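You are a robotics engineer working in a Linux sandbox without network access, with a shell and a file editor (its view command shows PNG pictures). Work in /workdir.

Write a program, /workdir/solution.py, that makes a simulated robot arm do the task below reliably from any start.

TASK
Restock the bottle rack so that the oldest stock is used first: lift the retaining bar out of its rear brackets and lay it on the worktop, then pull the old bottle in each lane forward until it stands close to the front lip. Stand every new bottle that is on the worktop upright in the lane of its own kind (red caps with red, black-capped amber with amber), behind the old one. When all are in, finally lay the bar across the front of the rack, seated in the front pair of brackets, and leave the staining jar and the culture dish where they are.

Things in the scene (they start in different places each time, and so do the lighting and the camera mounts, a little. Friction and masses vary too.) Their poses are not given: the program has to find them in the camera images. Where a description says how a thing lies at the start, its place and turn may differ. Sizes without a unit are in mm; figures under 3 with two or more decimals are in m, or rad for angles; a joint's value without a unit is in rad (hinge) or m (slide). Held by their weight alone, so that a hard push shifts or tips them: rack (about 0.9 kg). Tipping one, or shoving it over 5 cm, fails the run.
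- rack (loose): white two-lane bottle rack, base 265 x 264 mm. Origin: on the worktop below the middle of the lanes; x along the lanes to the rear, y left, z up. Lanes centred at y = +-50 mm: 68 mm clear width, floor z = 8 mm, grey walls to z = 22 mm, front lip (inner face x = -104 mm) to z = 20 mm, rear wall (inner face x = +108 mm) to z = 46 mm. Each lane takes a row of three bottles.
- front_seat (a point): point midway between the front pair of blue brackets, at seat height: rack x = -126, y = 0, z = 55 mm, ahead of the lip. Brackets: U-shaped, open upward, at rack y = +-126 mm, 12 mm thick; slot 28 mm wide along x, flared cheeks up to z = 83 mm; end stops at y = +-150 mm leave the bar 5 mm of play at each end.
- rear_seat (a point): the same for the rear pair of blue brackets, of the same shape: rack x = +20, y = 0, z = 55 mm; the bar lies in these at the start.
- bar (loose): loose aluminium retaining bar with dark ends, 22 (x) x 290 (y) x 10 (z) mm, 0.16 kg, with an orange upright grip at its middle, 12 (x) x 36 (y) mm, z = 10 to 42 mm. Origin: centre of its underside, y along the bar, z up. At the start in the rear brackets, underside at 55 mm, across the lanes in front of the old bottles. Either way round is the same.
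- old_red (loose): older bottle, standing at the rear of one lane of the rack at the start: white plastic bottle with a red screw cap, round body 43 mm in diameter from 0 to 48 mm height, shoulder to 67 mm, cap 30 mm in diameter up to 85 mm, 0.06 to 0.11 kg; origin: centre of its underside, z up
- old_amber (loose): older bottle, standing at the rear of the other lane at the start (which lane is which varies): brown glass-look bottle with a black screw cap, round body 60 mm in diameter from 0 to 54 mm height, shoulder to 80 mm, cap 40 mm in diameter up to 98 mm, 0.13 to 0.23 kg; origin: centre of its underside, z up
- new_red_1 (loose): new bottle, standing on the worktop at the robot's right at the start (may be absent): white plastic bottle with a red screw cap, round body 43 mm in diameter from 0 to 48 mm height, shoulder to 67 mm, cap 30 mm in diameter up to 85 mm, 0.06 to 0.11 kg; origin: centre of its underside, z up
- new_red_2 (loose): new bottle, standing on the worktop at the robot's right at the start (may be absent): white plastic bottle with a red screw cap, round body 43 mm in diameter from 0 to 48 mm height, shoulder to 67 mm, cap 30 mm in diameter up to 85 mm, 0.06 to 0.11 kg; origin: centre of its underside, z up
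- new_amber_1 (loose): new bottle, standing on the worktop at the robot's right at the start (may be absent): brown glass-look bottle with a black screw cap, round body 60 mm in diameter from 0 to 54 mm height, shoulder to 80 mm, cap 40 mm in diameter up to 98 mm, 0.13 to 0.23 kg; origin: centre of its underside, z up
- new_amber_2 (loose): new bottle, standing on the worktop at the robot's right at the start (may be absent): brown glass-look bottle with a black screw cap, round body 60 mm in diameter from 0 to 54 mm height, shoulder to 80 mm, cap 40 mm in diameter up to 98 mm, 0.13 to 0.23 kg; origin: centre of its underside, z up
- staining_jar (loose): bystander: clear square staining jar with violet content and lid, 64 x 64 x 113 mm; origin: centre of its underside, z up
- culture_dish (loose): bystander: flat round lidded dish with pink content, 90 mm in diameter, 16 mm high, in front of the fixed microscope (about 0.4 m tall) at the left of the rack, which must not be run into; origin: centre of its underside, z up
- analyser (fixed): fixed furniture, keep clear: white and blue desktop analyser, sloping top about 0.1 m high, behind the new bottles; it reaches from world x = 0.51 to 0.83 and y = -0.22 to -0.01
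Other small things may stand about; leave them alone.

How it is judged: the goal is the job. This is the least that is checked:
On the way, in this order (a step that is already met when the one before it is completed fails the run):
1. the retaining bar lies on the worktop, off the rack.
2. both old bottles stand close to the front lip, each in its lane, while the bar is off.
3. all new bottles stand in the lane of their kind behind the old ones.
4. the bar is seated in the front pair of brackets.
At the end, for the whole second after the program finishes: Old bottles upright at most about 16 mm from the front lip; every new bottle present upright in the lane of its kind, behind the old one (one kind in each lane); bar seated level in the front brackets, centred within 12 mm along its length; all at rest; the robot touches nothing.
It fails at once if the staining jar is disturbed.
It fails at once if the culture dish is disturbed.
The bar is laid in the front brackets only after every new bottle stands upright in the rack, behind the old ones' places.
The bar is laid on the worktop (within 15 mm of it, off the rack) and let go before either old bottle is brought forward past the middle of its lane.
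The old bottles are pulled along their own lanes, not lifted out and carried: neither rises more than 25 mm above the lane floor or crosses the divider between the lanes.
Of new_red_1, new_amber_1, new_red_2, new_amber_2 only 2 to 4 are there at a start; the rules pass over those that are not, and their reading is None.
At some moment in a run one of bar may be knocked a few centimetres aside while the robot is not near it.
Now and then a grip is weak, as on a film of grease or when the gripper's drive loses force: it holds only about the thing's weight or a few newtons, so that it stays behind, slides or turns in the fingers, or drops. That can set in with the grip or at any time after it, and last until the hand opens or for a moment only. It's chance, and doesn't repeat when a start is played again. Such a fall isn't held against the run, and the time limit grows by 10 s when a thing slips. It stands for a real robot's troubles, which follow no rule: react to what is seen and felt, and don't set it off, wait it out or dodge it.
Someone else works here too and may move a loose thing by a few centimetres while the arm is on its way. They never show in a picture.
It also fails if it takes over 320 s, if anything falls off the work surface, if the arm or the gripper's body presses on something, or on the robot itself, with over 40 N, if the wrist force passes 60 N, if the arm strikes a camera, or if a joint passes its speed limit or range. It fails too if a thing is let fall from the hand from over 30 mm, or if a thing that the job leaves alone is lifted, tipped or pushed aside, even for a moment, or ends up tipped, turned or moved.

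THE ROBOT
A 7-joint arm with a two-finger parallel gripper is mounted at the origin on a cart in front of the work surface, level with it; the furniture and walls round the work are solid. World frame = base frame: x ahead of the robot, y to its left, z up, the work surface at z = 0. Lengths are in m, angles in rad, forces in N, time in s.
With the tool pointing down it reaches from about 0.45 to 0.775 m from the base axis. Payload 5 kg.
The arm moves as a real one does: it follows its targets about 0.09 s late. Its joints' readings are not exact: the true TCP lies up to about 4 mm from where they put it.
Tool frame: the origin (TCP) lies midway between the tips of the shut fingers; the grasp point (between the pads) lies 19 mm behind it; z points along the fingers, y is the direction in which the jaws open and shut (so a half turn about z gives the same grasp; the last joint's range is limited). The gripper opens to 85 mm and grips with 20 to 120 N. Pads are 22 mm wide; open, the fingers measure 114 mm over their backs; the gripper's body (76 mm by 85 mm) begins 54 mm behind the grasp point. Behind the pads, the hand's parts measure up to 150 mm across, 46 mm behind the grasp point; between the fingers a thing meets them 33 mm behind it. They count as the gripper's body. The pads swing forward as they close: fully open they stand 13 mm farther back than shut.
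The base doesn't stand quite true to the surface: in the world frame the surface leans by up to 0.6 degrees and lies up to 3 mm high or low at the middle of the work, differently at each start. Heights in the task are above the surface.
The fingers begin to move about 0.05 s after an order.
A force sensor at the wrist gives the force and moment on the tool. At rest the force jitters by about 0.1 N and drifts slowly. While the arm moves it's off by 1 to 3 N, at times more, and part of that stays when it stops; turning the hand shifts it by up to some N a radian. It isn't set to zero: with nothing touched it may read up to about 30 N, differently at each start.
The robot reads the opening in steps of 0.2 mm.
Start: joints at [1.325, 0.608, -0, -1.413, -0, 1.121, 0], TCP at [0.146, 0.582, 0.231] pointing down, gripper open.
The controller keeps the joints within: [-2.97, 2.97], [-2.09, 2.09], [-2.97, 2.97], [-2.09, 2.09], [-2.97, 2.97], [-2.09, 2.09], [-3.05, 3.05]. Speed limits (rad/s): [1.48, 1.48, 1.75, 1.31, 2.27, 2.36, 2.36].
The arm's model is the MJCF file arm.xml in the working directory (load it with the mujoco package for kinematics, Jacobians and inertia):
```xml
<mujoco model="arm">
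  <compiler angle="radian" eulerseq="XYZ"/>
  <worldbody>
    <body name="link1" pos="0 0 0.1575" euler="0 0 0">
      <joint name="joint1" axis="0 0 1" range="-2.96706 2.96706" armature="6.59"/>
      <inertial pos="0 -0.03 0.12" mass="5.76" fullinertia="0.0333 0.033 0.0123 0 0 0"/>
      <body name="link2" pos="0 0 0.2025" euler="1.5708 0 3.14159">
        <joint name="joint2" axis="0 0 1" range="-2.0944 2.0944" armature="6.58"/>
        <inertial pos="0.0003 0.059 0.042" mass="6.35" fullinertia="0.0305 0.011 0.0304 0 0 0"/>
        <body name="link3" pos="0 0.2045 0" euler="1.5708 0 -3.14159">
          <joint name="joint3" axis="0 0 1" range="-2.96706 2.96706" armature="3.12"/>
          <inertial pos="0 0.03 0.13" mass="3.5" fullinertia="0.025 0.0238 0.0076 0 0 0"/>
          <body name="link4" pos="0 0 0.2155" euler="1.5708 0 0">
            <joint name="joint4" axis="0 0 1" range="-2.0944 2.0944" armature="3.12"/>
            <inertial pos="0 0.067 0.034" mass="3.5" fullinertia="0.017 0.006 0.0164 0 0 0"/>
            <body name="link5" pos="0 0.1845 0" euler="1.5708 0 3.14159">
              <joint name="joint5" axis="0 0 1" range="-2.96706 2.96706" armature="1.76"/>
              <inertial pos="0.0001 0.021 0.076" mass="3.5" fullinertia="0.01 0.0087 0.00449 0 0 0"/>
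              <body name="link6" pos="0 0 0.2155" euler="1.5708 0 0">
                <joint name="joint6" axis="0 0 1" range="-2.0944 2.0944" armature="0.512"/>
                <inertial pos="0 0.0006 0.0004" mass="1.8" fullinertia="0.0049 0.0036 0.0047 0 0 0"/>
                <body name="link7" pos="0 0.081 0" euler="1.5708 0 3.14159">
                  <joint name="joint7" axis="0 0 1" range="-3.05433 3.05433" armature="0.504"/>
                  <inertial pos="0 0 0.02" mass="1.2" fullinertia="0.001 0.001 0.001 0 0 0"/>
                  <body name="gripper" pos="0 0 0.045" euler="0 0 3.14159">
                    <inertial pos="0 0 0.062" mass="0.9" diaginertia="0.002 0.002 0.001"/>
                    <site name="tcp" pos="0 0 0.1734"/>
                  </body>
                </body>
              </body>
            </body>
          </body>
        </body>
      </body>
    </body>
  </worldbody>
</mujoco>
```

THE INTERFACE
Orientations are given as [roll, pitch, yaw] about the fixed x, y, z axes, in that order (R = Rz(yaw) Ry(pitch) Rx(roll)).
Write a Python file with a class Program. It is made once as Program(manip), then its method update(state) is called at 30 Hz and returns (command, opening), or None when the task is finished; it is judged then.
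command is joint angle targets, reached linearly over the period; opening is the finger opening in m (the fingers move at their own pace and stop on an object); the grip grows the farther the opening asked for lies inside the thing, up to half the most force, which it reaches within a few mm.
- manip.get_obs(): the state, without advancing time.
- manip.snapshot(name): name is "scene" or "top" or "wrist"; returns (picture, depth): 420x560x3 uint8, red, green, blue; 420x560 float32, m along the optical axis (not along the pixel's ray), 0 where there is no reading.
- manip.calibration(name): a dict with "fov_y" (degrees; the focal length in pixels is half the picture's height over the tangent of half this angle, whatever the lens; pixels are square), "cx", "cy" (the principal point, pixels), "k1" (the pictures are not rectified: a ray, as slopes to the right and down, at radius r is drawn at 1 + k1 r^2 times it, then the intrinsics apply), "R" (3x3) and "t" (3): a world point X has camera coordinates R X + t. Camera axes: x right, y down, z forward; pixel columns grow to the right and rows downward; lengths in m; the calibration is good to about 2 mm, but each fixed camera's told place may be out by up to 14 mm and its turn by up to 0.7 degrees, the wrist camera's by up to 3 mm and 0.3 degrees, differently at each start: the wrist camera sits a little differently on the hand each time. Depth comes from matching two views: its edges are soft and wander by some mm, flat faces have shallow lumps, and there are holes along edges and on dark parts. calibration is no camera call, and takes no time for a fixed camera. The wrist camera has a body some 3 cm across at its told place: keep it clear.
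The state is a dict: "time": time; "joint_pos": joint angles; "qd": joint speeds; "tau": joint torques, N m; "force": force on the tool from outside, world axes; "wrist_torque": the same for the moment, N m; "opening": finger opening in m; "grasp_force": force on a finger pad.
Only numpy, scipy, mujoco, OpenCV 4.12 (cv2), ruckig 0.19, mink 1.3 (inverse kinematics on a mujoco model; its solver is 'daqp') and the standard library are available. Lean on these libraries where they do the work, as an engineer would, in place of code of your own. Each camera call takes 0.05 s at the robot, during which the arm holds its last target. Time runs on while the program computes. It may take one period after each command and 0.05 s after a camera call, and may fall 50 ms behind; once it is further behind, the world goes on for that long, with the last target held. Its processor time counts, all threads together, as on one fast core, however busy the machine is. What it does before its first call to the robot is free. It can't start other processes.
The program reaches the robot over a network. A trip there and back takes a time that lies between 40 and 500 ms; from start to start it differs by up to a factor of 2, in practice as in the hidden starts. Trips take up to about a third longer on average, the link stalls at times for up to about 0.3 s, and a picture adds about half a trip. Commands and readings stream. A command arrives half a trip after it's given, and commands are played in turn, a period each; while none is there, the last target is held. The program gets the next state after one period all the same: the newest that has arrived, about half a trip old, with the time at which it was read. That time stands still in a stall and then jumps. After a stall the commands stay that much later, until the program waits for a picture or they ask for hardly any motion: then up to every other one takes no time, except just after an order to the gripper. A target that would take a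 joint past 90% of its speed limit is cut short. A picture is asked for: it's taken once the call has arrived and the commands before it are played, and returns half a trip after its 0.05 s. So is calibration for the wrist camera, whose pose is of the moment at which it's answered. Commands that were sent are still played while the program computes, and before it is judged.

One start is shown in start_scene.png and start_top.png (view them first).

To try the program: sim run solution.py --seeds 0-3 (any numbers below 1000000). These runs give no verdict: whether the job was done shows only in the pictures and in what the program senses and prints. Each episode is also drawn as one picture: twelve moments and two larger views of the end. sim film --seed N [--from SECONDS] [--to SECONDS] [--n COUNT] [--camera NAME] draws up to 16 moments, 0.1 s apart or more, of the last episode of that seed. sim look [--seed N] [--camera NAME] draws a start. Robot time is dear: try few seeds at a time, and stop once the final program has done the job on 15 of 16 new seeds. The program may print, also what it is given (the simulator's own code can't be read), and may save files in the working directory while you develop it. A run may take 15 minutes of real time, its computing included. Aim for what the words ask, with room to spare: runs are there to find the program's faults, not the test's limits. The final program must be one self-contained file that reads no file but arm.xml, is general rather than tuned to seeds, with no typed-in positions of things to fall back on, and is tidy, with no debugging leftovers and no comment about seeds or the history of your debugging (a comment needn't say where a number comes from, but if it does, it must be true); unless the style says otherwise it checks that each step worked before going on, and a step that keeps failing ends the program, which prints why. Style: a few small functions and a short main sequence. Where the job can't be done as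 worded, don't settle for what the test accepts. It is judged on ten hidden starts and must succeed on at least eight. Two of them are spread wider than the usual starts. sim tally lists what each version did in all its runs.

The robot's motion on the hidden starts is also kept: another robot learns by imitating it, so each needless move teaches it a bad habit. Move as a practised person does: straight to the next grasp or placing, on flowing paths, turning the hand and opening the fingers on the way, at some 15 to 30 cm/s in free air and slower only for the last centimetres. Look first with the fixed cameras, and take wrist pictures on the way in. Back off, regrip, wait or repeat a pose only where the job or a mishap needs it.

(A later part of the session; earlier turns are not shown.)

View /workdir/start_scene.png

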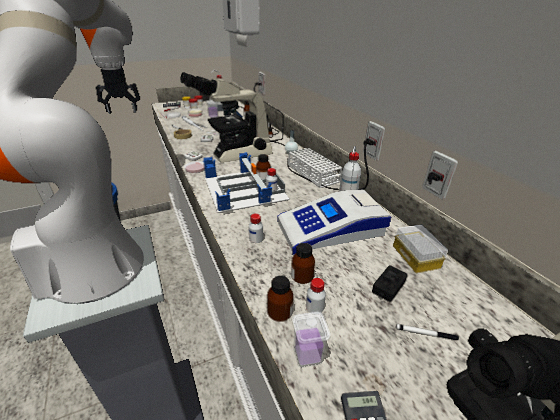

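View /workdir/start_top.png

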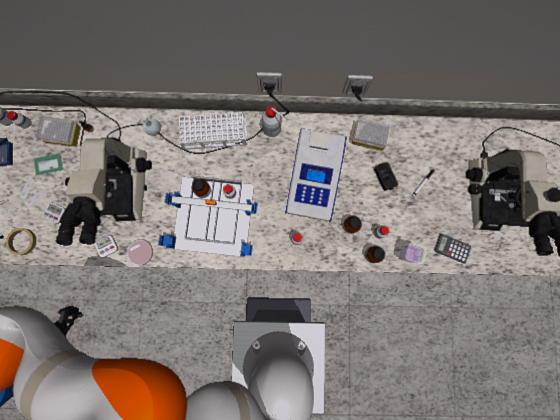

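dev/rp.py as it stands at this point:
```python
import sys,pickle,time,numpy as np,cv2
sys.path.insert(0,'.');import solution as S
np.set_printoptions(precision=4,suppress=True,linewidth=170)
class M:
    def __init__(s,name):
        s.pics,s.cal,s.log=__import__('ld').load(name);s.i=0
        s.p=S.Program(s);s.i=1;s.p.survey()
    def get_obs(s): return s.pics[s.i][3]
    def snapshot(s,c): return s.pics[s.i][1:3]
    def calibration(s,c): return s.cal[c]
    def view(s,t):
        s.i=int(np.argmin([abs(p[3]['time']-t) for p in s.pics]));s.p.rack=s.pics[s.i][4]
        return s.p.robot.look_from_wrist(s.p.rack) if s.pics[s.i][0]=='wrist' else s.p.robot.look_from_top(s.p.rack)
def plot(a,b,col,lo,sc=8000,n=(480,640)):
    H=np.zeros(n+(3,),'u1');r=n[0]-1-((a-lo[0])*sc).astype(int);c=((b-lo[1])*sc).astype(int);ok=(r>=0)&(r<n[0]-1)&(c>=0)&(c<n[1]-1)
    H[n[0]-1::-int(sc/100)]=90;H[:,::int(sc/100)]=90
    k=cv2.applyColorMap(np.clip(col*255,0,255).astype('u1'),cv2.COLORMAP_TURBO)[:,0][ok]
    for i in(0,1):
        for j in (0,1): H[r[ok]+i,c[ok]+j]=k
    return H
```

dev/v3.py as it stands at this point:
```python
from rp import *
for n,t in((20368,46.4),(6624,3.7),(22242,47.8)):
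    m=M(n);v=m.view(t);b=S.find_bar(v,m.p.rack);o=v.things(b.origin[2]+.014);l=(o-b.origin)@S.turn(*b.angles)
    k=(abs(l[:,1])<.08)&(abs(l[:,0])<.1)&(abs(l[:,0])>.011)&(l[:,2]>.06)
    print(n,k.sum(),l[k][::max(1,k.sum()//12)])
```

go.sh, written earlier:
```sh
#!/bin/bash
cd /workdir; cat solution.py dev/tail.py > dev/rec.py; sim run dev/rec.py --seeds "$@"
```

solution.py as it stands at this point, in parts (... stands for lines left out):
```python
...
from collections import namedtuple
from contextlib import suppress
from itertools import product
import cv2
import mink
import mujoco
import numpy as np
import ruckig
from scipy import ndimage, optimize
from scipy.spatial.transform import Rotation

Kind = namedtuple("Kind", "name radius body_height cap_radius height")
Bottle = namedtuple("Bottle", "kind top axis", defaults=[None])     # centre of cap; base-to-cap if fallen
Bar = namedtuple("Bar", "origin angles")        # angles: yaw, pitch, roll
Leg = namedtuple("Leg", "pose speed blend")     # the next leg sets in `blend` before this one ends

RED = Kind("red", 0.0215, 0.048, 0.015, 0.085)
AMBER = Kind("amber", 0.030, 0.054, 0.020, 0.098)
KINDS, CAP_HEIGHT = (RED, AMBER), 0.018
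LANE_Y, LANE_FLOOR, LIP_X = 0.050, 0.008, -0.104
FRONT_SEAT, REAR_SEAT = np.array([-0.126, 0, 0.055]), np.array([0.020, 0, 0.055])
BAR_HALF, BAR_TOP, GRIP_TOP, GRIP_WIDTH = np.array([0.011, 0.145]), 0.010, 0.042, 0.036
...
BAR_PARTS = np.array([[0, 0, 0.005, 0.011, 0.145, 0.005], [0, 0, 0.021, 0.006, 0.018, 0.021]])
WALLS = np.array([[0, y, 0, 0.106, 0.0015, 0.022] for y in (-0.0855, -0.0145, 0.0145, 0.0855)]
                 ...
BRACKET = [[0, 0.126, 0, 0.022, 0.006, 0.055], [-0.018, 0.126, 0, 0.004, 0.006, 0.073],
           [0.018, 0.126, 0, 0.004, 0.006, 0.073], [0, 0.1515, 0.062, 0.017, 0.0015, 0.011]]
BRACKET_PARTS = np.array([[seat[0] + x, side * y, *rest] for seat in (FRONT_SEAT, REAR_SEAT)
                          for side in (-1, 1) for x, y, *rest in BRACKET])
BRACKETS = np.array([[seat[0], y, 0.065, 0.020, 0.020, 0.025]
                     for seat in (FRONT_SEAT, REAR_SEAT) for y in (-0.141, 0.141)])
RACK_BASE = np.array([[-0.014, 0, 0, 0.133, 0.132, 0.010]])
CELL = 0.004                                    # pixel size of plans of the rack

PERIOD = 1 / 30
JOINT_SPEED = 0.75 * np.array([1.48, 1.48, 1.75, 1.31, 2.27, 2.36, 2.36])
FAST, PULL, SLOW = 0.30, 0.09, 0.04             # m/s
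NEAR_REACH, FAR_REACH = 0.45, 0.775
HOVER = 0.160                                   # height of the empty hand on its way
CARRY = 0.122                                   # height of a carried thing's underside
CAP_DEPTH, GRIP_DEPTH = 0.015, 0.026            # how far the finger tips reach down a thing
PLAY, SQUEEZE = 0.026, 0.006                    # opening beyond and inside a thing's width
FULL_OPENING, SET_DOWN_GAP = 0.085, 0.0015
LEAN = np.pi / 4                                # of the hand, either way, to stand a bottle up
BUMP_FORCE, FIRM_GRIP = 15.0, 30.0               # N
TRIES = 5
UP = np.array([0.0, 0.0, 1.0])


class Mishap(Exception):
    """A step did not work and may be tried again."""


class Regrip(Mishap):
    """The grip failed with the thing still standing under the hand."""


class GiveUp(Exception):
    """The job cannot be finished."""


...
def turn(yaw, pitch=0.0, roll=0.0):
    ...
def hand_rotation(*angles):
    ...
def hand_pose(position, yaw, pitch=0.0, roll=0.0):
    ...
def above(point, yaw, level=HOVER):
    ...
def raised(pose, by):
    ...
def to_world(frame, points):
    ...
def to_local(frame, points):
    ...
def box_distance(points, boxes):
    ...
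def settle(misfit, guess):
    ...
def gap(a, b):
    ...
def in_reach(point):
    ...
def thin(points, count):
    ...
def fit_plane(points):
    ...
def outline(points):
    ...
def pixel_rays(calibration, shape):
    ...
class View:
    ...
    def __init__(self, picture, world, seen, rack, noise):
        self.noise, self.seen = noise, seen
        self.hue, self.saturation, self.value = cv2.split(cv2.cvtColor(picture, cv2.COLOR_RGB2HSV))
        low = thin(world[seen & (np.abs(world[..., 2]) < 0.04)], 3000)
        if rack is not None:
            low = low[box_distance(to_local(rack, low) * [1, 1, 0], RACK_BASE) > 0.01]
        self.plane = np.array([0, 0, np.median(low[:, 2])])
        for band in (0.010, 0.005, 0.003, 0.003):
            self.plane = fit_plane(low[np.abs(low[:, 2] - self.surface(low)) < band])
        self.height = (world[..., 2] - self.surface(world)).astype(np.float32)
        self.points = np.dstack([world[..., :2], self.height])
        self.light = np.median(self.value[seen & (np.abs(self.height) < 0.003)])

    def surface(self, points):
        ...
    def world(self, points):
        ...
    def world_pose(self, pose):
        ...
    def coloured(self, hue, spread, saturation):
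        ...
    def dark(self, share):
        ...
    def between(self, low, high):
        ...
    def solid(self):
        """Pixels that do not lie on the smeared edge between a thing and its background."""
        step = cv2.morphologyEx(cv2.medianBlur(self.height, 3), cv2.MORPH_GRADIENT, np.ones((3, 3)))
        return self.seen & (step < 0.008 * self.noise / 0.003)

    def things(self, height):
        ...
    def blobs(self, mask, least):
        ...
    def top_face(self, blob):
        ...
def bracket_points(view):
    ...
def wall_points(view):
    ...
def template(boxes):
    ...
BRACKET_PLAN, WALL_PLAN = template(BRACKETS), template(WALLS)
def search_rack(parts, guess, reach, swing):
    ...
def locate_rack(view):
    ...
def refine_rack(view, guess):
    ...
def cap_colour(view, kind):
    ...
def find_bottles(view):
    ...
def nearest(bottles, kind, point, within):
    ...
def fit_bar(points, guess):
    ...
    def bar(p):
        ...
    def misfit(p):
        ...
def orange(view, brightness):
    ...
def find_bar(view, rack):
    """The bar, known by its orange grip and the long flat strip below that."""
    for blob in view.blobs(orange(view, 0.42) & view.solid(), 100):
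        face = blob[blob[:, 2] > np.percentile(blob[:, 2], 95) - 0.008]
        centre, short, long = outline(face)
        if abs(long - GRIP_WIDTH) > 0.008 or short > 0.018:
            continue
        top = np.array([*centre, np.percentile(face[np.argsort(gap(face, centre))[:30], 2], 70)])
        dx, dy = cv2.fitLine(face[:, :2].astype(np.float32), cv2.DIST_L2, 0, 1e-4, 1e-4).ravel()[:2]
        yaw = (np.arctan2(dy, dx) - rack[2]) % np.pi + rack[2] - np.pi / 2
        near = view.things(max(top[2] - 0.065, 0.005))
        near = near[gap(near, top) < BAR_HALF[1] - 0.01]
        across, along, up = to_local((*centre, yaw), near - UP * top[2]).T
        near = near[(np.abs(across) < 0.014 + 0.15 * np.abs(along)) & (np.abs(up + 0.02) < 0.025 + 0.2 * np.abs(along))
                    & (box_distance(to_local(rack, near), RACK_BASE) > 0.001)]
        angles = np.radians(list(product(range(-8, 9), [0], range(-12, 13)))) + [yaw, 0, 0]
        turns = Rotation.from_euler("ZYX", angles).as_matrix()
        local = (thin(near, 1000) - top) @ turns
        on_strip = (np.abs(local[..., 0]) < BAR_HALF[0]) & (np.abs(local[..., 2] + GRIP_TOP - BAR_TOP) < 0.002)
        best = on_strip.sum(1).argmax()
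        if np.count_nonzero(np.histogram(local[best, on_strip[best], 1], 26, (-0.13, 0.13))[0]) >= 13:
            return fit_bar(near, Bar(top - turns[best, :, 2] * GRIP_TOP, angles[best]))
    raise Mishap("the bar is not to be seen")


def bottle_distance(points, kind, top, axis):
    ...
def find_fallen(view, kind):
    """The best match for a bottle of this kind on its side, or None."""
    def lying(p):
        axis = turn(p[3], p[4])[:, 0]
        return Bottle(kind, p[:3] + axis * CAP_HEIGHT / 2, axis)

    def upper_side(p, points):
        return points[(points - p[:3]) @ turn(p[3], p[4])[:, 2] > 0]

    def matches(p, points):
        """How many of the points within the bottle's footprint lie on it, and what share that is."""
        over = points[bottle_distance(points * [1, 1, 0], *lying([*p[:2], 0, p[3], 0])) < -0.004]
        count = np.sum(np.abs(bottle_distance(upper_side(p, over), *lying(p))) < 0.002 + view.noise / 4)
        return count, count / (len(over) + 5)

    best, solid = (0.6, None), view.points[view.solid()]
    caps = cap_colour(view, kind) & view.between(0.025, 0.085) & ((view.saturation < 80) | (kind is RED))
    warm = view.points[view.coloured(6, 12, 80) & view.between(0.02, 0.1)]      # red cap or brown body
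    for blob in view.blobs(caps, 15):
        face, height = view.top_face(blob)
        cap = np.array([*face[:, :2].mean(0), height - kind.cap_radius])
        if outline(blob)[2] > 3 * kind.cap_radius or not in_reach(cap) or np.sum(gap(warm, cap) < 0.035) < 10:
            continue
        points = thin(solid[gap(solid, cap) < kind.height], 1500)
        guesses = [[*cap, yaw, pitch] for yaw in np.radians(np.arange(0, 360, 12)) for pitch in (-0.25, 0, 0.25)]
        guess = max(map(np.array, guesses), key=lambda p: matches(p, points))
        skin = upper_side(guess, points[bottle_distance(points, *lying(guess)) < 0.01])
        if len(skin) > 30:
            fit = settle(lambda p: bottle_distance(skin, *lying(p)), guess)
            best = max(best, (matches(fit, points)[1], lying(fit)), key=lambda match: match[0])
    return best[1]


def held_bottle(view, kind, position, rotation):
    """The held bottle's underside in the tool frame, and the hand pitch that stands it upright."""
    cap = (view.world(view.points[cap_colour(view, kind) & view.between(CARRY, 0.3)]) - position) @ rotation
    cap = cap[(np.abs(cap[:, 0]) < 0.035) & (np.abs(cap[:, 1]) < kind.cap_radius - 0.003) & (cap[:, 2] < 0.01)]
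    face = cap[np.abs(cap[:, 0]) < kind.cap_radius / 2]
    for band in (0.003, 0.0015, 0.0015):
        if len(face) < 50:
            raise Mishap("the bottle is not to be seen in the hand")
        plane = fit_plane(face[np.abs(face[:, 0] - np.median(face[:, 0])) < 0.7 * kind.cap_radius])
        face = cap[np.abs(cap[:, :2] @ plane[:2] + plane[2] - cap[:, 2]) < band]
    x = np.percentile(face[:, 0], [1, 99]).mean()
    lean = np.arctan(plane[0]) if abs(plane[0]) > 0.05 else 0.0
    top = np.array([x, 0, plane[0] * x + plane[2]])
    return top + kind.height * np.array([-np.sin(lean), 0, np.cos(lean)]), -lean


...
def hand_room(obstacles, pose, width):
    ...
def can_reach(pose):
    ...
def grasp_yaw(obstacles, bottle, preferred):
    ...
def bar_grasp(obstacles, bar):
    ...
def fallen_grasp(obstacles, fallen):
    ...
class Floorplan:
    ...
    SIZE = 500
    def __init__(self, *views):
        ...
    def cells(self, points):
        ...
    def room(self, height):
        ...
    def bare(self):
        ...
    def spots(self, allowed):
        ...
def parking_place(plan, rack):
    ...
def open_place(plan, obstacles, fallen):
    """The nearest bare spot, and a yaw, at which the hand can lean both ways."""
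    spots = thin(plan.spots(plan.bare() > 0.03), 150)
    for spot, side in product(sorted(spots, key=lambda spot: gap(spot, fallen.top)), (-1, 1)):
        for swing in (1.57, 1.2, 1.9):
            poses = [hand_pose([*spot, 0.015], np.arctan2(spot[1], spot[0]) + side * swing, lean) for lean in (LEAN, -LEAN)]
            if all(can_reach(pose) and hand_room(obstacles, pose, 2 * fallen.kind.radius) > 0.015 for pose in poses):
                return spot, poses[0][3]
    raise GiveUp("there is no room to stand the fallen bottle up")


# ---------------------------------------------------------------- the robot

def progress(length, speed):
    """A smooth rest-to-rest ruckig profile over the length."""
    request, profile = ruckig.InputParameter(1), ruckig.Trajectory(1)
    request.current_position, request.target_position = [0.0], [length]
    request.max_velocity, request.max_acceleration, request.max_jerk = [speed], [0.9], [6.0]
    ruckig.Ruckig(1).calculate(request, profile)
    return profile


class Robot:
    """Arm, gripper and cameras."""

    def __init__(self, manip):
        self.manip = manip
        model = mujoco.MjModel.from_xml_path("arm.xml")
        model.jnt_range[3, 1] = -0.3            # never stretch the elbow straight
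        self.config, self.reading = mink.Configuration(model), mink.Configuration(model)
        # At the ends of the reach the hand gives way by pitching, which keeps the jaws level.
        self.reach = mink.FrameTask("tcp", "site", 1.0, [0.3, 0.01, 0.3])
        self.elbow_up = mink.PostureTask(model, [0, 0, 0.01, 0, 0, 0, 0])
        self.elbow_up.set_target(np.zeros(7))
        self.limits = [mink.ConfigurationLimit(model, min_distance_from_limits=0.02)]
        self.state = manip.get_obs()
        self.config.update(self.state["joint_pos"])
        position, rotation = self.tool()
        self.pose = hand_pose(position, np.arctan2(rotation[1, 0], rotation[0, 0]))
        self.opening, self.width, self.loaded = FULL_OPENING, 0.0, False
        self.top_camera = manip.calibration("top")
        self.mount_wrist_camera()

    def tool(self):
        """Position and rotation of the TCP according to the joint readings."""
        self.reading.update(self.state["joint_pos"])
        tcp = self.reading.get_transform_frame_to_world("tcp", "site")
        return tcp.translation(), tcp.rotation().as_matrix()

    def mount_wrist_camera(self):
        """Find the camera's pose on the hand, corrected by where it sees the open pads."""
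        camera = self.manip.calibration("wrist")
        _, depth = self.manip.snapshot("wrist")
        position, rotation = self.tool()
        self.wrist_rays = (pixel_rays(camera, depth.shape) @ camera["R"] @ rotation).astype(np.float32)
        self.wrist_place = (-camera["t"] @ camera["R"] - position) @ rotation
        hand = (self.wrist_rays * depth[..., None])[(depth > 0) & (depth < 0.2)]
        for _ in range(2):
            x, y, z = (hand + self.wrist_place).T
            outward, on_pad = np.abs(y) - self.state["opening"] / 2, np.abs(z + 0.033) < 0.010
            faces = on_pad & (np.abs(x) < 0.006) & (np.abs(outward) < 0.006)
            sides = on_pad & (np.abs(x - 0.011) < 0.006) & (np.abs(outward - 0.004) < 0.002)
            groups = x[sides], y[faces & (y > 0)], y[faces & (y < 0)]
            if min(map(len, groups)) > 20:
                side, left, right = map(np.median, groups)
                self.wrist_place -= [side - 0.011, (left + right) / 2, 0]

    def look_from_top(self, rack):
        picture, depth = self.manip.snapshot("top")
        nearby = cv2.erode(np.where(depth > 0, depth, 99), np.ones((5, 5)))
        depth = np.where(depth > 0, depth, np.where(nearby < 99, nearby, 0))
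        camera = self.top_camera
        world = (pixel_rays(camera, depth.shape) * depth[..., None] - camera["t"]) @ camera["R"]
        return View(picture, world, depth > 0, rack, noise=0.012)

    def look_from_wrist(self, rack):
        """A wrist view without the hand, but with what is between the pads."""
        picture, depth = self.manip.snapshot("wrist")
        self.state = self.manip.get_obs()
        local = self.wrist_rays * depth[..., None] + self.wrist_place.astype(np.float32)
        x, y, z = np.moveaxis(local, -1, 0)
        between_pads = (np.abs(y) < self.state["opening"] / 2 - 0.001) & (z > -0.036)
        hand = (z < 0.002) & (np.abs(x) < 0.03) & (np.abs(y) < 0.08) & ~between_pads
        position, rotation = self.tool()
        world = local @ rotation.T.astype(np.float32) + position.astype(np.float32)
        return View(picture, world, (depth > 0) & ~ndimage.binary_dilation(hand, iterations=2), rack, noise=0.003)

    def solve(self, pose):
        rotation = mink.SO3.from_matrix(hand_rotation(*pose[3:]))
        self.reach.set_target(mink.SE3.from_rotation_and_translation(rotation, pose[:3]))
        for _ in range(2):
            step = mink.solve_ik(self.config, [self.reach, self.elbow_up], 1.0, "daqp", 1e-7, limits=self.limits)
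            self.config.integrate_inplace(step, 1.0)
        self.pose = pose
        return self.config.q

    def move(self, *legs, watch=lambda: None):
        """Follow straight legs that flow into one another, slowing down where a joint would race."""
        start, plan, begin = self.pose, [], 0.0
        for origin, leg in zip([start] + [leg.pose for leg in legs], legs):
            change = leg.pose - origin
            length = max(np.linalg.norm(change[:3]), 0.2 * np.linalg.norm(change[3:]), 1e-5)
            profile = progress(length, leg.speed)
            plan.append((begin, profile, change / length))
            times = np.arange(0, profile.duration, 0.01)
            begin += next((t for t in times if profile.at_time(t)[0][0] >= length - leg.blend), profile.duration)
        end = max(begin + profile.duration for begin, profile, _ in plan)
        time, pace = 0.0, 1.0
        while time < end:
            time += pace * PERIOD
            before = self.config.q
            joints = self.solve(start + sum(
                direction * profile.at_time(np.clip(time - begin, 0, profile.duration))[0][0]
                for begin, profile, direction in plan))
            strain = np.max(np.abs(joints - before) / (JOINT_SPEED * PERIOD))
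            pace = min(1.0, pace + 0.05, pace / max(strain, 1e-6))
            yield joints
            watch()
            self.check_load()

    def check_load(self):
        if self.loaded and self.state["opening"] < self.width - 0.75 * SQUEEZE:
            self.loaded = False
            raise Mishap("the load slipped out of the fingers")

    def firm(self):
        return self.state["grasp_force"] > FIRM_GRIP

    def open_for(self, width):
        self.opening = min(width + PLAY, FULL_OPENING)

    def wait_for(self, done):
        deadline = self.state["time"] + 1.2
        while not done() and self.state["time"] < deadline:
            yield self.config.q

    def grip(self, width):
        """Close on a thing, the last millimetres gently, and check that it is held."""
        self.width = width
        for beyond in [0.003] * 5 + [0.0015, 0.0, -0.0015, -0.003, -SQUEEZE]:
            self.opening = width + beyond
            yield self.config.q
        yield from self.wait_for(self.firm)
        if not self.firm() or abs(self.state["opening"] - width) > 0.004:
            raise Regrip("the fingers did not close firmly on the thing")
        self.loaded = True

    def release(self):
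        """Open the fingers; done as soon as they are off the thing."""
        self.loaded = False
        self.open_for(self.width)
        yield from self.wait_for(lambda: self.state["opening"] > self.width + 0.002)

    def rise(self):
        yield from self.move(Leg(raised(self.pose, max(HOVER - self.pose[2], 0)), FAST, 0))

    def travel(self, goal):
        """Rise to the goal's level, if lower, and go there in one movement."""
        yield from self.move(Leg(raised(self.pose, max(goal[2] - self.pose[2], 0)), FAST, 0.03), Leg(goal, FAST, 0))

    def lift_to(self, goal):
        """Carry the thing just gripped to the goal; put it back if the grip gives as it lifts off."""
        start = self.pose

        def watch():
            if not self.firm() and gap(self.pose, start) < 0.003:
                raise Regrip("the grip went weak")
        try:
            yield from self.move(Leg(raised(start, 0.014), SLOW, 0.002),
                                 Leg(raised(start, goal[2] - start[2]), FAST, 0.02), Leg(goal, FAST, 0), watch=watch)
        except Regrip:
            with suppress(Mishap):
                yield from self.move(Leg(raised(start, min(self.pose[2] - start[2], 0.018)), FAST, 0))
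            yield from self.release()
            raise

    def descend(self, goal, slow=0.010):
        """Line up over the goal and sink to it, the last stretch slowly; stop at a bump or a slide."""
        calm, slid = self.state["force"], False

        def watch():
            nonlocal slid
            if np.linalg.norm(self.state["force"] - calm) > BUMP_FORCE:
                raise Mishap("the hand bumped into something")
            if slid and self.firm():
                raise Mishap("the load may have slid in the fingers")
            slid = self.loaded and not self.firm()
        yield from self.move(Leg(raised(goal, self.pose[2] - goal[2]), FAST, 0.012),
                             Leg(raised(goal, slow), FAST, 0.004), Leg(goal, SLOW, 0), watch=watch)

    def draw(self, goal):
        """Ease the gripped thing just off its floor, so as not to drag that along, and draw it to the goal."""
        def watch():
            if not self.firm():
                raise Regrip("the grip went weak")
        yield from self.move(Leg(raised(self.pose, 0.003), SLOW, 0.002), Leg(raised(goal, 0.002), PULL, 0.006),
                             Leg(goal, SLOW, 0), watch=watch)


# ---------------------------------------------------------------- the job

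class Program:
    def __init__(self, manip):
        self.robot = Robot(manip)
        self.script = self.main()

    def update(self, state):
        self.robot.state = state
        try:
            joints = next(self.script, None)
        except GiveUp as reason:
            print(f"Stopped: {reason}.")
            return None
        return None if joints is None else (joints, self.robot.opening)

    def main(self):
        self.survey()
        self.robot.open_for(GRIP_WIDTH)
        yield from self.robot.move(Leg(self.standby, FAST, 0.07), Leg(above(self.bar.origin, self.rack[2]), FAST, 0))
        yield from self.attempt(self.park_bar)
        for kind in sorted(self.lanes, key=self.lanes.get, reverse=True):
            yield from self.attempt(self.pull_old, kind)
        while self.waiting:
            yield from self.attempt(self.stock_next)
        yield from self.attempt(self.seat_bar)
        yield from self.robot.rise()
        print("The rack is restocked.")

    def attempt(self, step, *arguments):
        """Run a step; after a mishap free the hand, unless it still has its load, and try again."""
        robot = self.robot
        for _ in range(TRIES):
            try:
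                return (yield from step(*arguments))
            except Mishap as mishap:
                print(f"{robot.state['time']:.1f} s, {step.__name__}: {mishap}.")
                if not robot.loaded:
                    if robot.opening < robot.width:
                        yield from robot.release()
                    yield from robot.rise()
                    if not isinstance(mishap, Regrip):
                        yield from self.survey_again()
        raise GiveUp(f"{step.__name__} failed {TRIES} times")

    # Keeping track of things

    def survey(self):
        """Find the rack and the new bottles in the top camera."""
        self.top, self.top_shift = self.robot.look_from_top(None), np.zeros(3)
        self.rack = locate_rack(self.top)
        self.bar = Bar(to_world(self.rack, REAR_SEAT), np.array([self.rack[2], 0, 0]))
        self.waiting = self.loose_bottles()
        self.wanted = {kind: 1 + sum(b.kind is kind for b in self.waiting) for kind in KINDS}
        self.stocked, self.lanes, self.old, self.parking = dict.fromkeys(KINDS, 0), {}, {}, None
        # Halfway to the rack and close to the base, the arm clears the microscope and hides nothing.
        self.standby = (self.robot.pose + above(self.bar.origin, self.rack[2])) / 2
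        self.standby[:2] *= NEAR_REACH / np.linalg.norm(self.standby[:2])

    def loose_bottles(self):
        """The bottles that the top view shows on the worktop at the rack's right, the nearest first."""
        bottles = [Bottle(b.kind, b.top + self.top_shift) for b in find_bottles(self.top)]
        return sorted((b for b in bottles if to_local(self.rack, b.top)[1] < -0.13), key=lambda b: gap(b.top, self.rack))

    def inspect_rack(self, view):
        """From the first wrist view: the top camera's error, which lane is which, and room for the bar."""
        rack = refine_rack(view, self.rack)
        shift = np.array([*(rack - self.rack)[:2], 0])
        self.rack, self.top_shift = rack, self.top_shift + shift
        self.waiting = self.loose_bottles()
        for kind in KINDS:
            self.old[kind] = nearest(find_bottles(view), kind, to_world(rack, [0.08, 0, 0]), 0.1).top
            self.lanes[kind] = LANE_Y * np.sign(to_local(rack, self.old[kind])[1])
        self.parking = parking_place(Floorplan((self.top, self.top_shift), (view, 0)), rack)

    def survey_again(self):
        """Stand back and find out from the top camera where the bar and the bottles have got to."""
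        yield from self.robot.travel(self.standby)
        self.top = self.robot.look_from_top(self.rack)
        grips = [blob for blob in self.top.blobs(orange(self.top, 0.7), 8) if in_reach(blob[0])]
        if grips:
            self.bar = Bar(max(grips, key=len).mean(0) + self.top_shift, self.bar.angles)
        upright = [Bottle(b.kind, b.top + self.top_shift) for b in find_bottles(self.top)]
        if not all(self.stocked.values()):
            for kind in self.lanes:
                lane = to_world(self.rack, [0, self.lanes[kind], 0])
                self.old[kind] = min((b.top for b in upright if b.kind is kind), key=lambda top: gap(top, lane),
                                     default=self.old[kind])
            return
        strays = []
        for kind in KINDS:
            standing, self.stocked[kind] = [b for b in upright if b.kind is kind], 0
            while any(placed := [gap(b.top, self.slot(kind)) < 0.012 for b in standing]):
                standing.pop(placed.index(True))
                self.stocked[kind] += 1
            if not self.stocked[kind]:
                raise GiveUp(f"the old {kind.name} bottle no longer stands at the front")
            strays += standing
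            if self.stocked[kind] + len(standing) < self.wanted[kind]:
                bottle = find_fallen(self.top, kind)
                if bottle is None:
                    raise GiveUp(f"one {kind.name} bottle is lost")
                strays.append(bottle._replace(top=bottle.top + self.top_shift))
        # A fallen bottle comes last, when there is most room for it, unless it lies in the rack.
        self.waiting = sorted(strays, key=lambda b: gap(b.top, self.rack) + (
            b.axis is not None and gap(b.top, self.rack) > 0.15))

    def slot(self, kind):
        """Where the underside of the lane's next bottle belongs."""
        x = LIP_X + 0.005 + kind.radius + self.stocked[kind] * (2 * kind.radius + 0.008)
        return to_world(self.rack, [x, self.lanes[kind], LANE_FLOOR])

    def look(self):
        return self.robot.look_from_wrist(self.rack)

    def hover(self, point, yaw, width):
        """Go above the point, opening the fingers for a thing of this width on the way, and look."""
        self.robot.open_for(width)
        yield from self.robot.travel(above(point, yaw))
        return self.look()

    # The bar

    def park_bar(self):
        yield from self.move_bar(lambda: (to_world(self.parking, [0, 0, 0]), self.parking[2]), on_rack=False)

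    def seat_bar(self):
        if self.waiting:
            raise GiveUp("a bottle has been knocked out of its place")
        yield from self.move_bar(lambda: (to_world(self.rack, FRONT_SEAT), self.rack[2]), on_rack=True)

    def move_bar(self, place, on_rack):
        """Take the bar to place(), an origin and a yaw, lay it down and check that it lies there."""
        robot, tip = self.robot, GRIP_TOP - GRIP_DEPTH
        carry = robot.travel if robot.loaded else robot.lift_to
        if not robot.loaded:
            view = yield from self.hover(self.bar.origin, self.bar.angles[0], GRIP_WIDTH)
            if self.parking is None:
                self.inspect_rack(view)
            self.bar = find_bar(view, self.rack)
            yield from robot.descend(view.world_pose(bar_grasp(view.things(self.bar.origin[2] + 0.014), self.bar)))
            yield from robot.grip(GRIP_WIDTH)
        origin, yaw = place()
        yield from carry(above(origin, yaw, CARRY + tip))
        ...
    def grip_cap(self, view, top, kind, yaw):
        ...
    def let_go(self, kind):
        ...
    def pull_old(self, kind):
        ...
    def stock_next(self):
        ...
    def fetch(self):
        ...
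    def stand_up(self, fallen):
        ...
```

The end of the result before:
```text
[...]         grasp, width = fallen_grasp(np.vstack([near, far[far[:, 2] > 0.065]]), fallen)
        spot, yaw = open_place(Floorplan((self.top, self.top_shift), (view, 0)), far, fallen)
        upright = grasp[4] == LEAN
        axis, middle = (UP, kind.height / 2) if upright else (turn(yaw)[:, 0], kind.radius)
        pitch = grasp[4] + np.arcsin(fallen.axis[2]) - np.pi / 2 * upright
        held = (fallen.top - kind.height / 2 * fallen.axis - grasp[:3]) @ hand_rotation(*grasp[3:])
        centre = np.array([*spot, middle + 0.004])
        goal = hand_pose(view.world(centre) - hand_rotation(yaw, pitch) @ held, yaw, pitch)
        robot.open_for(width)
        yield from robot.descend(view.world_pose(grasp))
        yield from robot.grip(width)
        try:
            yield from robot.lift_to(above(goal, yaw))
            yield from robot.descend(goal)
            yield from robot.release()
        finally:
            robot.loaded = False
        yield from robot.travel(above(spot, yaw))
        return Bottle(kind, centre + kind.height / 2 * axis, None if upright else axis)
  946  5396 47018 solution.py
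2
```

```bash
cd /workdir; cat > dev/v3.py <<'E'
from rp import *
import glob,ld,mujoco
mo=mujoco.MjModel.from_xml_path('arm.xml');D=mujoco.MjData(mo)
def fk(q): D.qpos[:]=q;mujoco.mj_kinematics(mo,D);return D.site_xpos[0].copy()
E=[]
for f in sorted(glob.glob('data/run_*')):
    h=open(f,'rb');last=None
    while True:
        try:k,v=pickle.load(h)
        except Exception:break
        if k=='log':last=v
        if k=='pic' and v[0]=='wrist' and last: E.append([np.linalg.norm(fk(v[3]['joint_pos'])-fk(last[1][0]))*1000,v[3]['time']-last[0]['time'],abs(v[3]['qd']).max()])
E=np.array(E);print(len(E),np.percentile(E,[5,50,90,99,100],axis=0))
E
python dev/v3.py
```

```text
331 [[0.0007 0.2625 0.0005]
 [0.0251 0.3417 0.0022]
 [0.1273 0.45   0.0067]
 [0.206  0.6209 0.0147]
 [0.2732 0.6917 0.0197]]
```

```bash
cd /workdir; python - <<'E'
s=open('solution.py').read()
def rep(a,b):
    global s
    assert s.count(a)==1,a
    s=s.replace(a,b)
def between(a,b,new):
    global s
    i=s.index(a);j=s.index(b,i) if b else len(s)
    s=s[:i]+new+s[j:]
rep("CARRY = 0.122                                   # height of a carried thing's underside","CARRY = 0.128                                   # height of a carried thing's underside, clear of the jar")
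rep("""Bottle = namedtuple("Bottle", "kind top axis", defaults=[None])     # centre of cap; base-to-cap if fallen""",
"""# top: the middle of the cap's face; axis: from base to cap if the bottle has fallen, otherwise None
Bottle = namedtuple("Bottle", "kind top axis", defaults=[None])""")
rep("15.0, 30.0               # N","15.0, 30.0              # N")
rep("# pixel size of plans of the rack","# pixel size of plan views")
rep("The grip failed with the thing still standing under the hand.","A mishap that leaves the thing standing under the hand, so that no search is needed.")
rep("        self.noise, self.seen = noise, seen\n","        self.noise, self.seen = noise, seen     # noise: how far the heights may be out\n")
rep("step < 0.008 * self.noise / 0.003","step < 2.7 * self.noise")
rep("view.between(CARRY, 0.3)","view.between(0.12, 0.3)")
rep("""    def lying(p):
""","""    def lying(p):                               # p: the cap's centre, and the yaw and pitch of the axis
""")
rep("""        if not all(self.stocked.values()):""","""        if not all(self.stocked.values()):""")
rep("""            poses = [hand_pose([*spot, 0.015], np.arctan2(spot[1], spot[0]) + side * swing, lean) for lean in (LEAN, -LEAN)]
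""","""            yaw = np.arctan2(spot[1], spot[0]) + side * swing
            poses = [hand_pose([*spot, 0.015], yaw, lean) for lean in (LEAN, -LEAN)]
""")
rep("return spot, poses[0][3]","return spot, yaw")
between("    # Keeping track of things",None,'''    # Keeping track of things

    def survey(self):
        """Find the rack and the new bottles in the top camera."""
        self.top, self.top_shift = self.robot.look_from_top(None), np.zeros(3)
        self.rack = locate_rack(self.top)
        self.bar = Bar(to_world(self.rack, REAR_SEAT), np.array([self.rack[2], 0, 0]))
        self.waiting = self.loose_bottles()
        self.wanted = {kind: 1 + sum(b.kind is kind for b in self.waiting) for kind in KINDS}
        self.stocked, self.lanes, self.old, self.parking = dict.fromkeys(KINDS, 0), {}, {}, None
        # Halfway to the rack and close to the base, the arm clears the microscope and hides little.
        self.standby = (self.robot.pose + above(self.bar.origin, self.rack[2])) / 2
        self.standby[:2] *= NEAR_REACH / np.linalg.norm(self.standby[:2])

    def upright_bottles(self):
        """The bottles that stand in the top view, the nearest to the rack first."""
        bottles = [Bottle(b.kind, b.top + self.top_shift) for b in find_bottles(self.top)]
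        return sorted(bottles, key=lambda b: gap(b.top, self.rack))

    def loose_bottles(self):
        return [b for b in self.upright_bottles() if to_local(self.rack, b.top)[1] < -RACK_BASE[0, 4]]

    def inspect_rack(self, view):
        """From the first wrist view: the top camera's error, which lane is which, and room for the bar."""
        rack = refine_rack(view, self.rack)
        self.top_shift[:2] += (rack - self.rack)[:2]
        self.rack = rack
        self.waiting = self.loose_bottles()
        old = {kind: nearest(find_bottles(view), kind, to_world(rack, [0.08, 0, 0]), 0.1).top for kind in KINDS}
        self.old, self.lanes = old, {kind: LANE_Y * np.sign(to_local(rack, old[kind])[1]) for kind in KINDS}
        self.parking = parking_place(Floorplan((self.top, self.top_shift), (view, 0)), rack)

    def survey_again(self):
        """Stand back and find out from the top camera where the bar and the bottles have got to."""
        yield from self.robot.travel(self.standby)
        self.top = self.robot.look_from_top(self.rack)
        grips = [blob for blob in self.top.blobs(orange(self.top, 0.7), 8) if in_reach(blob[0])]
        if grips:
            self.bar = Bar(max(grips, key=len).mean(0) + self.top_shift, self.bar.angles)
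        if all(self.stocked.values()):
            # A fallen bottle comes last, when there is most room for it, unless it lies in the rack.
            strays = [bottle for kind in KINDS for bottle in self.recount(kind)]
            self.waiting = sorted(strays, key=lambda b: gap(b.top, self.rack) + (
                b.axis is not None and gap(b.top, self.rack) > 0.15))
        else:
            self.old.update({b.kind: b.top for b in self.upright_bottles() if gap(b.top, self.rack) < 0.12})

    def recount(self, kind):
        """Count the bottles of a kind that stand in their slots, and return the others."""
        strays, self.stocked[kind] = [b for b in self.upright_bottles() if b.kind is kind], 0
        while any(placed := [gap(b.top, self.slot(kind)) < 0.012 for b in strays]):
            strays.pop(placed.index(True))
            self.stocked[kind] += 1
        if not self.stocked[kind]:
            raise GiveUp(f"the old {kind.name} bottle no longer stands at the front")
        if self.stocked[kind] + len(strays) < self.wanted[kind]:
            fallen = find_fallen(self.top, kind)
            if fallen is None:
                raise GiveUp(f"one {kind.name} bottle is lost")
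            strays.append(fallen._replace(top=fallen.top + self.top_shift))
        return strays

    def slot(self, kind):
        """Where the underside of the lane's next bottle belongs."""
        x = LIP_X + FRONT_GAP + kind.radius + self.stocked[kind] * (2 * kind.radius + ROW_GAP)
        return to_world(self.rack, [x, self.lanes[kind], LANE_FLOOR])

    def look(self):
        self.view = self.robot.look_from_wrist(self.rack)
        return self.view

    def hover(self, point, yaw, width):
        """Go above the point, opening the fingers for a thing of this width on the way, and look."""
        self.robot.open_for(width)
        yield from self.robot.travel(above(point, yaw))
        return self.look()

    def carry(self, pick, point, yaw, held_at):
        """Pick a thing up, unless it is in the hand already, carry it above the point and look."""
        robot, move = self.robot, self.robot.travel
        if not robot.loaded:
            yield from pick()
            move = robot.lift_to
        yield from move(above(point(), yaw(), self.view.surface(robot.pose) + CARRY + held_at))
        view = self.look()
        robot.check_load()
        return view

    # The bar

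    def park_bar(self):
        view = yield from self.carry(self.grip_bar, lambda: self.parking, lambda: self.parking[2], GRIP_TOP - GRIP_DEPTH)
        yield from self.lay_bar(view, to_world(self.parking, [0, 0, 0]), self.parking[2], slow=0.010)
@@@''')
between("    def carry(self",None,'''    def carry(self, point, yaw, held_at):
        """Carry the load, which is held this far above its underside, to above the point, and look."""
        robot = self.robot
        move = robot.lift_to if robot.just_gripped else robot.travel
        yield from move(above(point, yaw, self.view.surface(robot.pose) + CARRY + held_at))
        view = self.look()
        robot.check_load()
        return view

    # The bar

    def park_bar(self):
        if not self.robot.loaded:
            yield from self.grip_bar()
        place = to_world(self.parking, [0, 0, 0])
        view = yield from self.carry(place, self.parking[2], GRIP_TOP - GRIP_DEPTH)
        yield from self.lay_bar(view, place, self.parking[2], slow=0.010)

    def seat_bar(self):
        if self.waiting:
            raise GiveUp("a bottle has been knocked out of its place")
        if not self.robot.loaded:
            yield from self.grip_bar()
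        view = yield from self.carry(to_world(self.rack, FRONT_SEAT), self.rack[2], GRIP_TOP - GRIP_DEPTH)
        self.rack = refine_rack(view, self.rack)
        yield from self.lay_bar(view, to_world(self.rack, FRONT_SEAT), self.rack[2], slow=0.022)

    def grip_bar(self):
        view = yield from self.hover(self.bar.origin, self.bar.angles[0], GRIP_WIDTH)
        if self.parking is None:
            self.inspect_rack(view)
        self.bar = find_bar(view, self.rack)
        yield from self.robot.descend(view.world_pose(bar_grasp(view.things(self.bar.origin[2] + 0.014), self.bar)))
        yield from self.robot.grip(GRIP_WIDTH)

    def lay_bar(self, view, place, yaw, slow):
        """Lay the bar down level, allowing for how it sits in the hand, and check that it lies in place."""
        held, (position, rotation) = find_bar(view, self.rack), self.robot.tool()
        righting = turn(yaw) @ turn(*held.angles).T
        goal = view.world(place) + UP * SET_DOWN_GAP + righting @ (position - view.world(held.origin))
        angles = Rotation.from_matrix(righting @ rotation * [1, -1, -1]).as_euler("ZYX")
        yield from self.robot.descend(hand_pose(goal, *angles), slow)
        yield from self.robot.release()
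        self.bar = find_bar(self.look(), self.rack)
        error = self.bar.origin - place
        if abs(error[2]) > 0.003 or np.linalg.norm(error) > 0.009 or abs(self.bar.angles[2]) > 0.02:
            raise Regrip("the bar does not lie where it should")

    # The bottles

    def pull_old(self, kind):
        robot = self.robot
        view = yield from self.hover(self.old[kind], self.rack[2], 2 * kind.cap_radius)
        self.rack = refine_rack(view, self.rack)
        bottle = nearest(find_bottles(view), kind, self.old[kind], 0.09)
        goal = view.world(self.slot(kind)) + UP * (kind.height - CAP_DEPTH + SET_DOWN_GAP)
        try:
            yield from self.grip_cap(view, bottle, self.rack[2])
            yield from robot.draw(hand_pose(goal, self.rack[2]))
            yield from self.let_go(kind)
        finally:                                # whatever happens, the bottle is let go in its lane
            robot.loaded, self.old[kind] = False, robot.pose[:3]

    def stock_next(self):
        """Take the next new bottle to its lane; after the last one, check that none is left."""
        if not self.waiting:
            return
        robot, kind = self.robot, self.waiting[0].kind
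        if self.stocked[kind] == 3:
            raise GiveUp(f"the {kind.name} lane is full")
        if not robot.loaded:
            yield from self.grip_new()
        view = yield from self.carry(self.slot(kind), self.rack[2], kind.height - CAP_DEPTH)
        self.rack = refine_rack(view, self.rack)
        base, pitch = held_bottle(view, kind, *robot.tool())
        goal = view.world(self.slot(kind)) + UP * SET_DOWN_GAP - hand_rotation(self.rack[2], pitch) @ base
        yield from robot.descend(hand_pose(goal, self.rack[2], pitch), slow=0.016)
        self.waiting[0] = Bottle(kind, self.slot(kind) + UP * kind.height)
        yield from self.let_go(kind)
        self.waiting.pop(0)
        if all(b.axis is not None for b in self.waiting):
            self.top = robot.look_from_top(self.rack)
            self.waiting = self.waiting or self.loose_bottles()

    def grip_new(self):
        """Grip the first waiting bottle, with the fingers clear of its neighbours."""
        for _ in range(TRIES):
            if self.waiting[0].axis is not None:
                self.waiting[0] = yield from self.stand_up(self.waiting[0])
        kind, top, _ = self.waiting[0]
        self.top.seen &= gap(self.top.points + self.top_shift, top) > kind.radius + 0.01     # no obstacle from now on
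        yaw = grasp_yaw(self.top.things(0.06) + self.top_shift, self.waiting[0], self.rack[2])
        view = yield from self.hover(top, yaw, 2 * kind.cap_radius)
        self.waiting[0] = bottle = nearest(find_bottles(view), kind, top, 0.07)
        yield from self.grip_cap(view, bottle, grasp_yaw(view.things(0.06), bottle, yaw))

    def grip_cap(self, view, bottle, yaw):
        yield from self.robot.descend(hand_pose(view.world(bottle.top) - UP * CAP_DEPTH, yaw))
        yield from self.robot.grip(2 * bottle.kind.cap_radius)

    def let_go(self, kind):
        """Release the bottle and check that it stands in its slot."""
        yield from self.robot.release()
        slot = self.slot(kind)
        error = nearest(find_bottles(self.look()), kind, slot, 0.03).top - slot - UP * kind.height
        if np.linalg.norm(error) > 0.007 or abs(error[2]) > 0.003:
            raise Regrip(f"the {kind.name} bottle does not stand in its place")
        self.stocked[kind] += 1

    def stand_up(self, fallen):
        """Take a fallen bottle to an open place; returns the bottle as it is left there."""
        robot, kind = self.robot, fallen.kind
        view = yield from self.hover(fallen.top - kind.height / 2 * fallen.axis, self.rack[2], 2 * kind.radius)
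        fallen = find_fallen(view, kind)
        if fallen is None:
            raise Mishap(f"the fallen {kind.name} bottle is not to be seen")
        grasp, width, goal, result = plan_righting(self.top, self.top_shift, view, fallen)
        robot.open_for(width)
        yield from robot.descend(view.world_pose(grasp))
        yield from robot.grip(width)
        try:
            yield from robot.lift_to(above(goal, goal[3]))
            yield from robot.descend(view.world_pose(goal))
            yield from robot.release()
        finally:
            robot.loaded = False
        yield from robot.travel(above(goal, goal[3]))
        return result
''')
rep("""    raise GiveUp("there is no room to stand the fallen bottle up")

""","""    raise GiveUp("there is no room to stand the fallen bottle up")


def plan_righting(top, shift, wrist, fallen):
    \"\"\"Grasp pose, width, release pose and resulting bottle for taking a fallen bottle to an open place.

    If the hand can lean over the cap for the grip, it leans the other way there and stands the bottle up;
    if not, it lays the bottle down there for a second go.\"\"\"
    kind = fallen.kind
    near, far = (thin(points[bottle_distance(points, *fallen) > margin], 2000)
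                 for points, margin in ((wrist.things(0.012), 0.005), (top.things(0.02) + shift, 0.015)))
    grasp, width = fallen_grasp(np.vstack([near, far[far[:, 2] > 0.065]]), fallen)
    spot, yaw = open_place(Floorplan((top, shift), (wrist, 0)), far, fallen)
    upright = grasp[4] == LEAN
    axis, height = (UP, kind.height / 2) if upright else (turn(yaw)[:, 0], kind.radius)
    centre = np.array([*spot, height + 0.004])
    pitch = grasp[4] + np.arcsin(fallen.axis[2]) - np.pi / 2 * upright
    held = (fallen.top - kind.height / 2 * fallen.axis - grasp[:3]) @ hand_rotation(*grasp[3:])
    release = hand_pose(centre - hand_rotation(yaw, pitch) @ held, yaw, pitch)
    return grasp, width, release, Bottle(kind, centre + kind.height / 2 * axis, None if upright else axis)

""")
rep("FULL_OPENING, SET_DOWN_GAP = 0.085, 0.0015\n","FULL_OPENING, SET_DOWN_GAP = 0.085, 0.0015\nFRONT_GAP, ROW_GAP = 0.005, 0.008               # left before the first bottle and between bottles\n")
rep("self.opening, self.width, self.loaded = FULL_OPENING, 0.0, False","self.opening, self.width, self.loaded, self.just_gripped = FULL_OPENING, 0.0, False, False")
rep("        self.loaded = True\n","        self.loaded = self.just_gripped = True\n")
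rep("""        start = self.pose

        def watch""","""        start, self.just_gripped = self.pose, False

        def watch""")
rep("""        near = near[(np.abs(across) < 0.014 + 0.15 * np.abs(along)) & (np.abs(up + 0.02) < 0.025 + 0.2 * np.abs(along))
                    & (box_distance(to_local(rack, near), RACK_BASE) > 0.001)]
""","""        in_line = (np.abs(across) < 0.014 + 0.15 * np.abs(along)) & (np.abs(up + 0.02) < 0.025 + 0.2 * np.abs(along))
        near = near[in_line & (box_distance(to_local(rack, near), RACK_BASE) > 0.001)]
""")
open('solution.py','w').write(s)
E
awk 'length>120' solution.py; rm data/run_*; time dev/go.sh 30-45
```

```text
seed 30: ran (54.6 s, 0.78 s of it while the program computed)
  : {'wrist_N': 20.28, 'joint_speed': 0.76}
  printed:
    run 6052
   grips [59, 60, 59, 59, 58, 59, 59]
    35.2 s, stock_next: the grip went weak.
    The rack is restocked.
seed 31: ran (60.01 s, 1.32 s of it while the program computed)
  : {'wrist_N': 34.46, 'joint_speed': 0.79}; upsets: ['new_red_1 was moved 18 mm at 20.2 s', 'bar knocked at 34.1 s']
  printed:
    run 759
   WEAK w=35 at 7.55 (+1.81) dz 0.073 dxy 0.138 for 0.03 gf 36.3 recovered
   grips [59, 59, 45, 59, 60, 59, 59]
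    The rack is restocked.
seed 32: ran (62.93 s, 1.31 s of it while the program computed)
  : {'wrist_N': 23.35, 'joint_speed': 0.76}; upsets: ['bar knocked at 22.7 s']
  printed:
    run 20871
   grips [59, 59, 59, 59, 59, 60, 59]
    The rack is restocked.
seed 33: ran (75.52 s, 1.69 s of it while the program computed)
  : {'wrist_N': 20.68, 'joint_speed': 0.79}; upsets: ['bar knocked at 10.5 s', 'new_red_1 was moved 18 mm at 37.0 s']
  printed:
    run 24852
   grips [59, 58, 59, 58, 60, 59, 59, 59, 59, 59]
    12.5 s, pull_old: the grip went weak.
    21.8 s, pull_old: the grip went weak.
    The rack is restocked.
seed 34: ran (60.93 s, 1.09 s of it while the program computed)
  : {'wrist_N': 23.72, 'joint_speed': 0.79}
  printed:
    run 3330
   grips [59, 60, 59, 59, 60, 59, 59]
    The rack is restocked.
seed 35: ran (20.55 s, 0.87 s of it while the program computed)
  : {'wrist_N': 5.16, 'joint_speed': 0.67}
  printed:
    run 3496
   grips []
    4.0 s, park_bar: the rack is not where it was.
    7.9 s, park_bar: the red bottle is not to be seen.
    11.2 s, park_bar: the red bottle is not to be seen.
    14.2 s, park_bar: the red bottle is not to be seen.
    17.5 s, park_bar: the red bottle is not to be seen.
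    Stopped: park_bar failed 5 times.
seed 36: ran (69.5 s, 1.33 s of it while the program computed)
  : {'wrist_N': 24.03, 'joint_speed': 0.74}; upsets: ['bar knocked at 53.0 s']
  printed:
    run 16267
   grips [59, 59, 60, 59, 59, 60, 59, 59]
    The rack is restocked.
seed 37: ran (69.95 s, 1.59 s of it while the program computed)
  : {'wrist_N': 21.74, 'joint_speed': 0.78}
  printed:
    run 2743
   grips [59, 60, 59, 59, 60, 59, 59, 59]
    The rack is restocked.
seed 38: ran (62.99 s, 1.4 s of it while the program computed)
  : {'wrist_N': 19.77, 'joint_speed': 0.78}; upsets: ['new_red_1 was moved 34 mm at 23.6 s']
  printed:
    run 21880
   grips [59, 59, 59, 60, 59, 59, 59]
    The rack is restocked.
seed 39: ran (68.95 s, 1.6 s of it while the program computed)
  : {'wrist_N': 16.51, 'joint_speed': 0.58}
  printed:
    run 18538
   grips [59, 60, 59, 59, 59, 60, 59, 59]
    21.6 s, pull_old: the grip went weak.
    The rack is restocked.
seed 40: ran (56.54 s, 1.03 s of it while the program computed)
  : {'wrist_N': 14.88, 'joint_speed': 0.62}; upsets: ['bar knocked at 30.7 s']
  printed:
    run 2522
   grips [59, 60, 59, 59, 59, 63]
    The rack is restocked.
seed 41: ran (59.11 s, 0.99 s of it while the program computed)
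  : {'wrist_N': 21.0, 'joint_speed': 0.76}; upsets: ['new_red_1 was moved 15 mm at 21.9 s']
  printed:
    run 6764
   WEAK w=28 at 45.09 (+1.80) dz 0.128 dxy 0.181 for 0.12 gf 7.2 recovered
   grips [21, 59, 60, 60, 59, 59, 59]
    The rack is restocked.
seed 42: ran (54.69 s, 1.07 s of it while the program computed)
  : {'wrist_N': 17.03, 'joint_speed': 0.79}; upsets: ['bar knocked at 20.4 s']
  printed:
    run 21804
   grips [59, 60, 59, 58, 58, 59, 59]
    35.3 s, stock_next: the grip went weak.
    The rack is restocked.
seed 43: ran (62.16 s, 1.13 s of it while the program computed)
  : {'wrist_N': 18.63, 'joint_speed': 0.76}; upsets: ['bar knocked at 39.6 s']
  printed:
    run 19712
   WEAK w=39 at 35.81 (+1.67) dz 0.128 dxy 0.131 for 0.07 gf 12.7 recovered
   grips [59, 59, 59, 59, 59, 59, 60]
    The rack is restocked.
seed 44: ran (71.2 s, 1.27 s of it while the program computed)
  : {'wrist_N': 22.17, 'joint_speed': 0.76}; upsets: ['bar knocked at 15.3 s']
  printed:
    run 21111
   WEAK w=35 at 5.83 (+0.29) dz 0.009 dxy 0.000 for 0.04 gf 11.1 opened
   grips [59, 58, 59, 59, 59, 59, 59, 59]
    6.2 s, park_bar: the grip went weak.
    17.1 s, pull_old: the grip went weak.
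    The rack is restocked.
seed 45: ran (78.77 s, 1.29 s of it while the program computed)
  : {'wrist_N': 15.28, 'joint_speed': 0.76}; upsets: ['bar knocked at 33.5 s']
  printed:
    run 5359
   WEAK w=35 at 7.88 (+2.47) dz 0.008 dxy 0.145 for 0.07 gf 13.6 recovered
   grips [59, 59, 35, 59, 59, 59, 60, 60, 59]
    7.9 s, park_bar: the load may have slid in the fingers.
    21.3 s, pull_old: the grip went weak.
    The rack is restocked.
16 run
seed 45 drawn, picture: /workdir/pics/film_60_45.png


real	11m7.860s
user	0m1.252s
sys	0m0.430s
```

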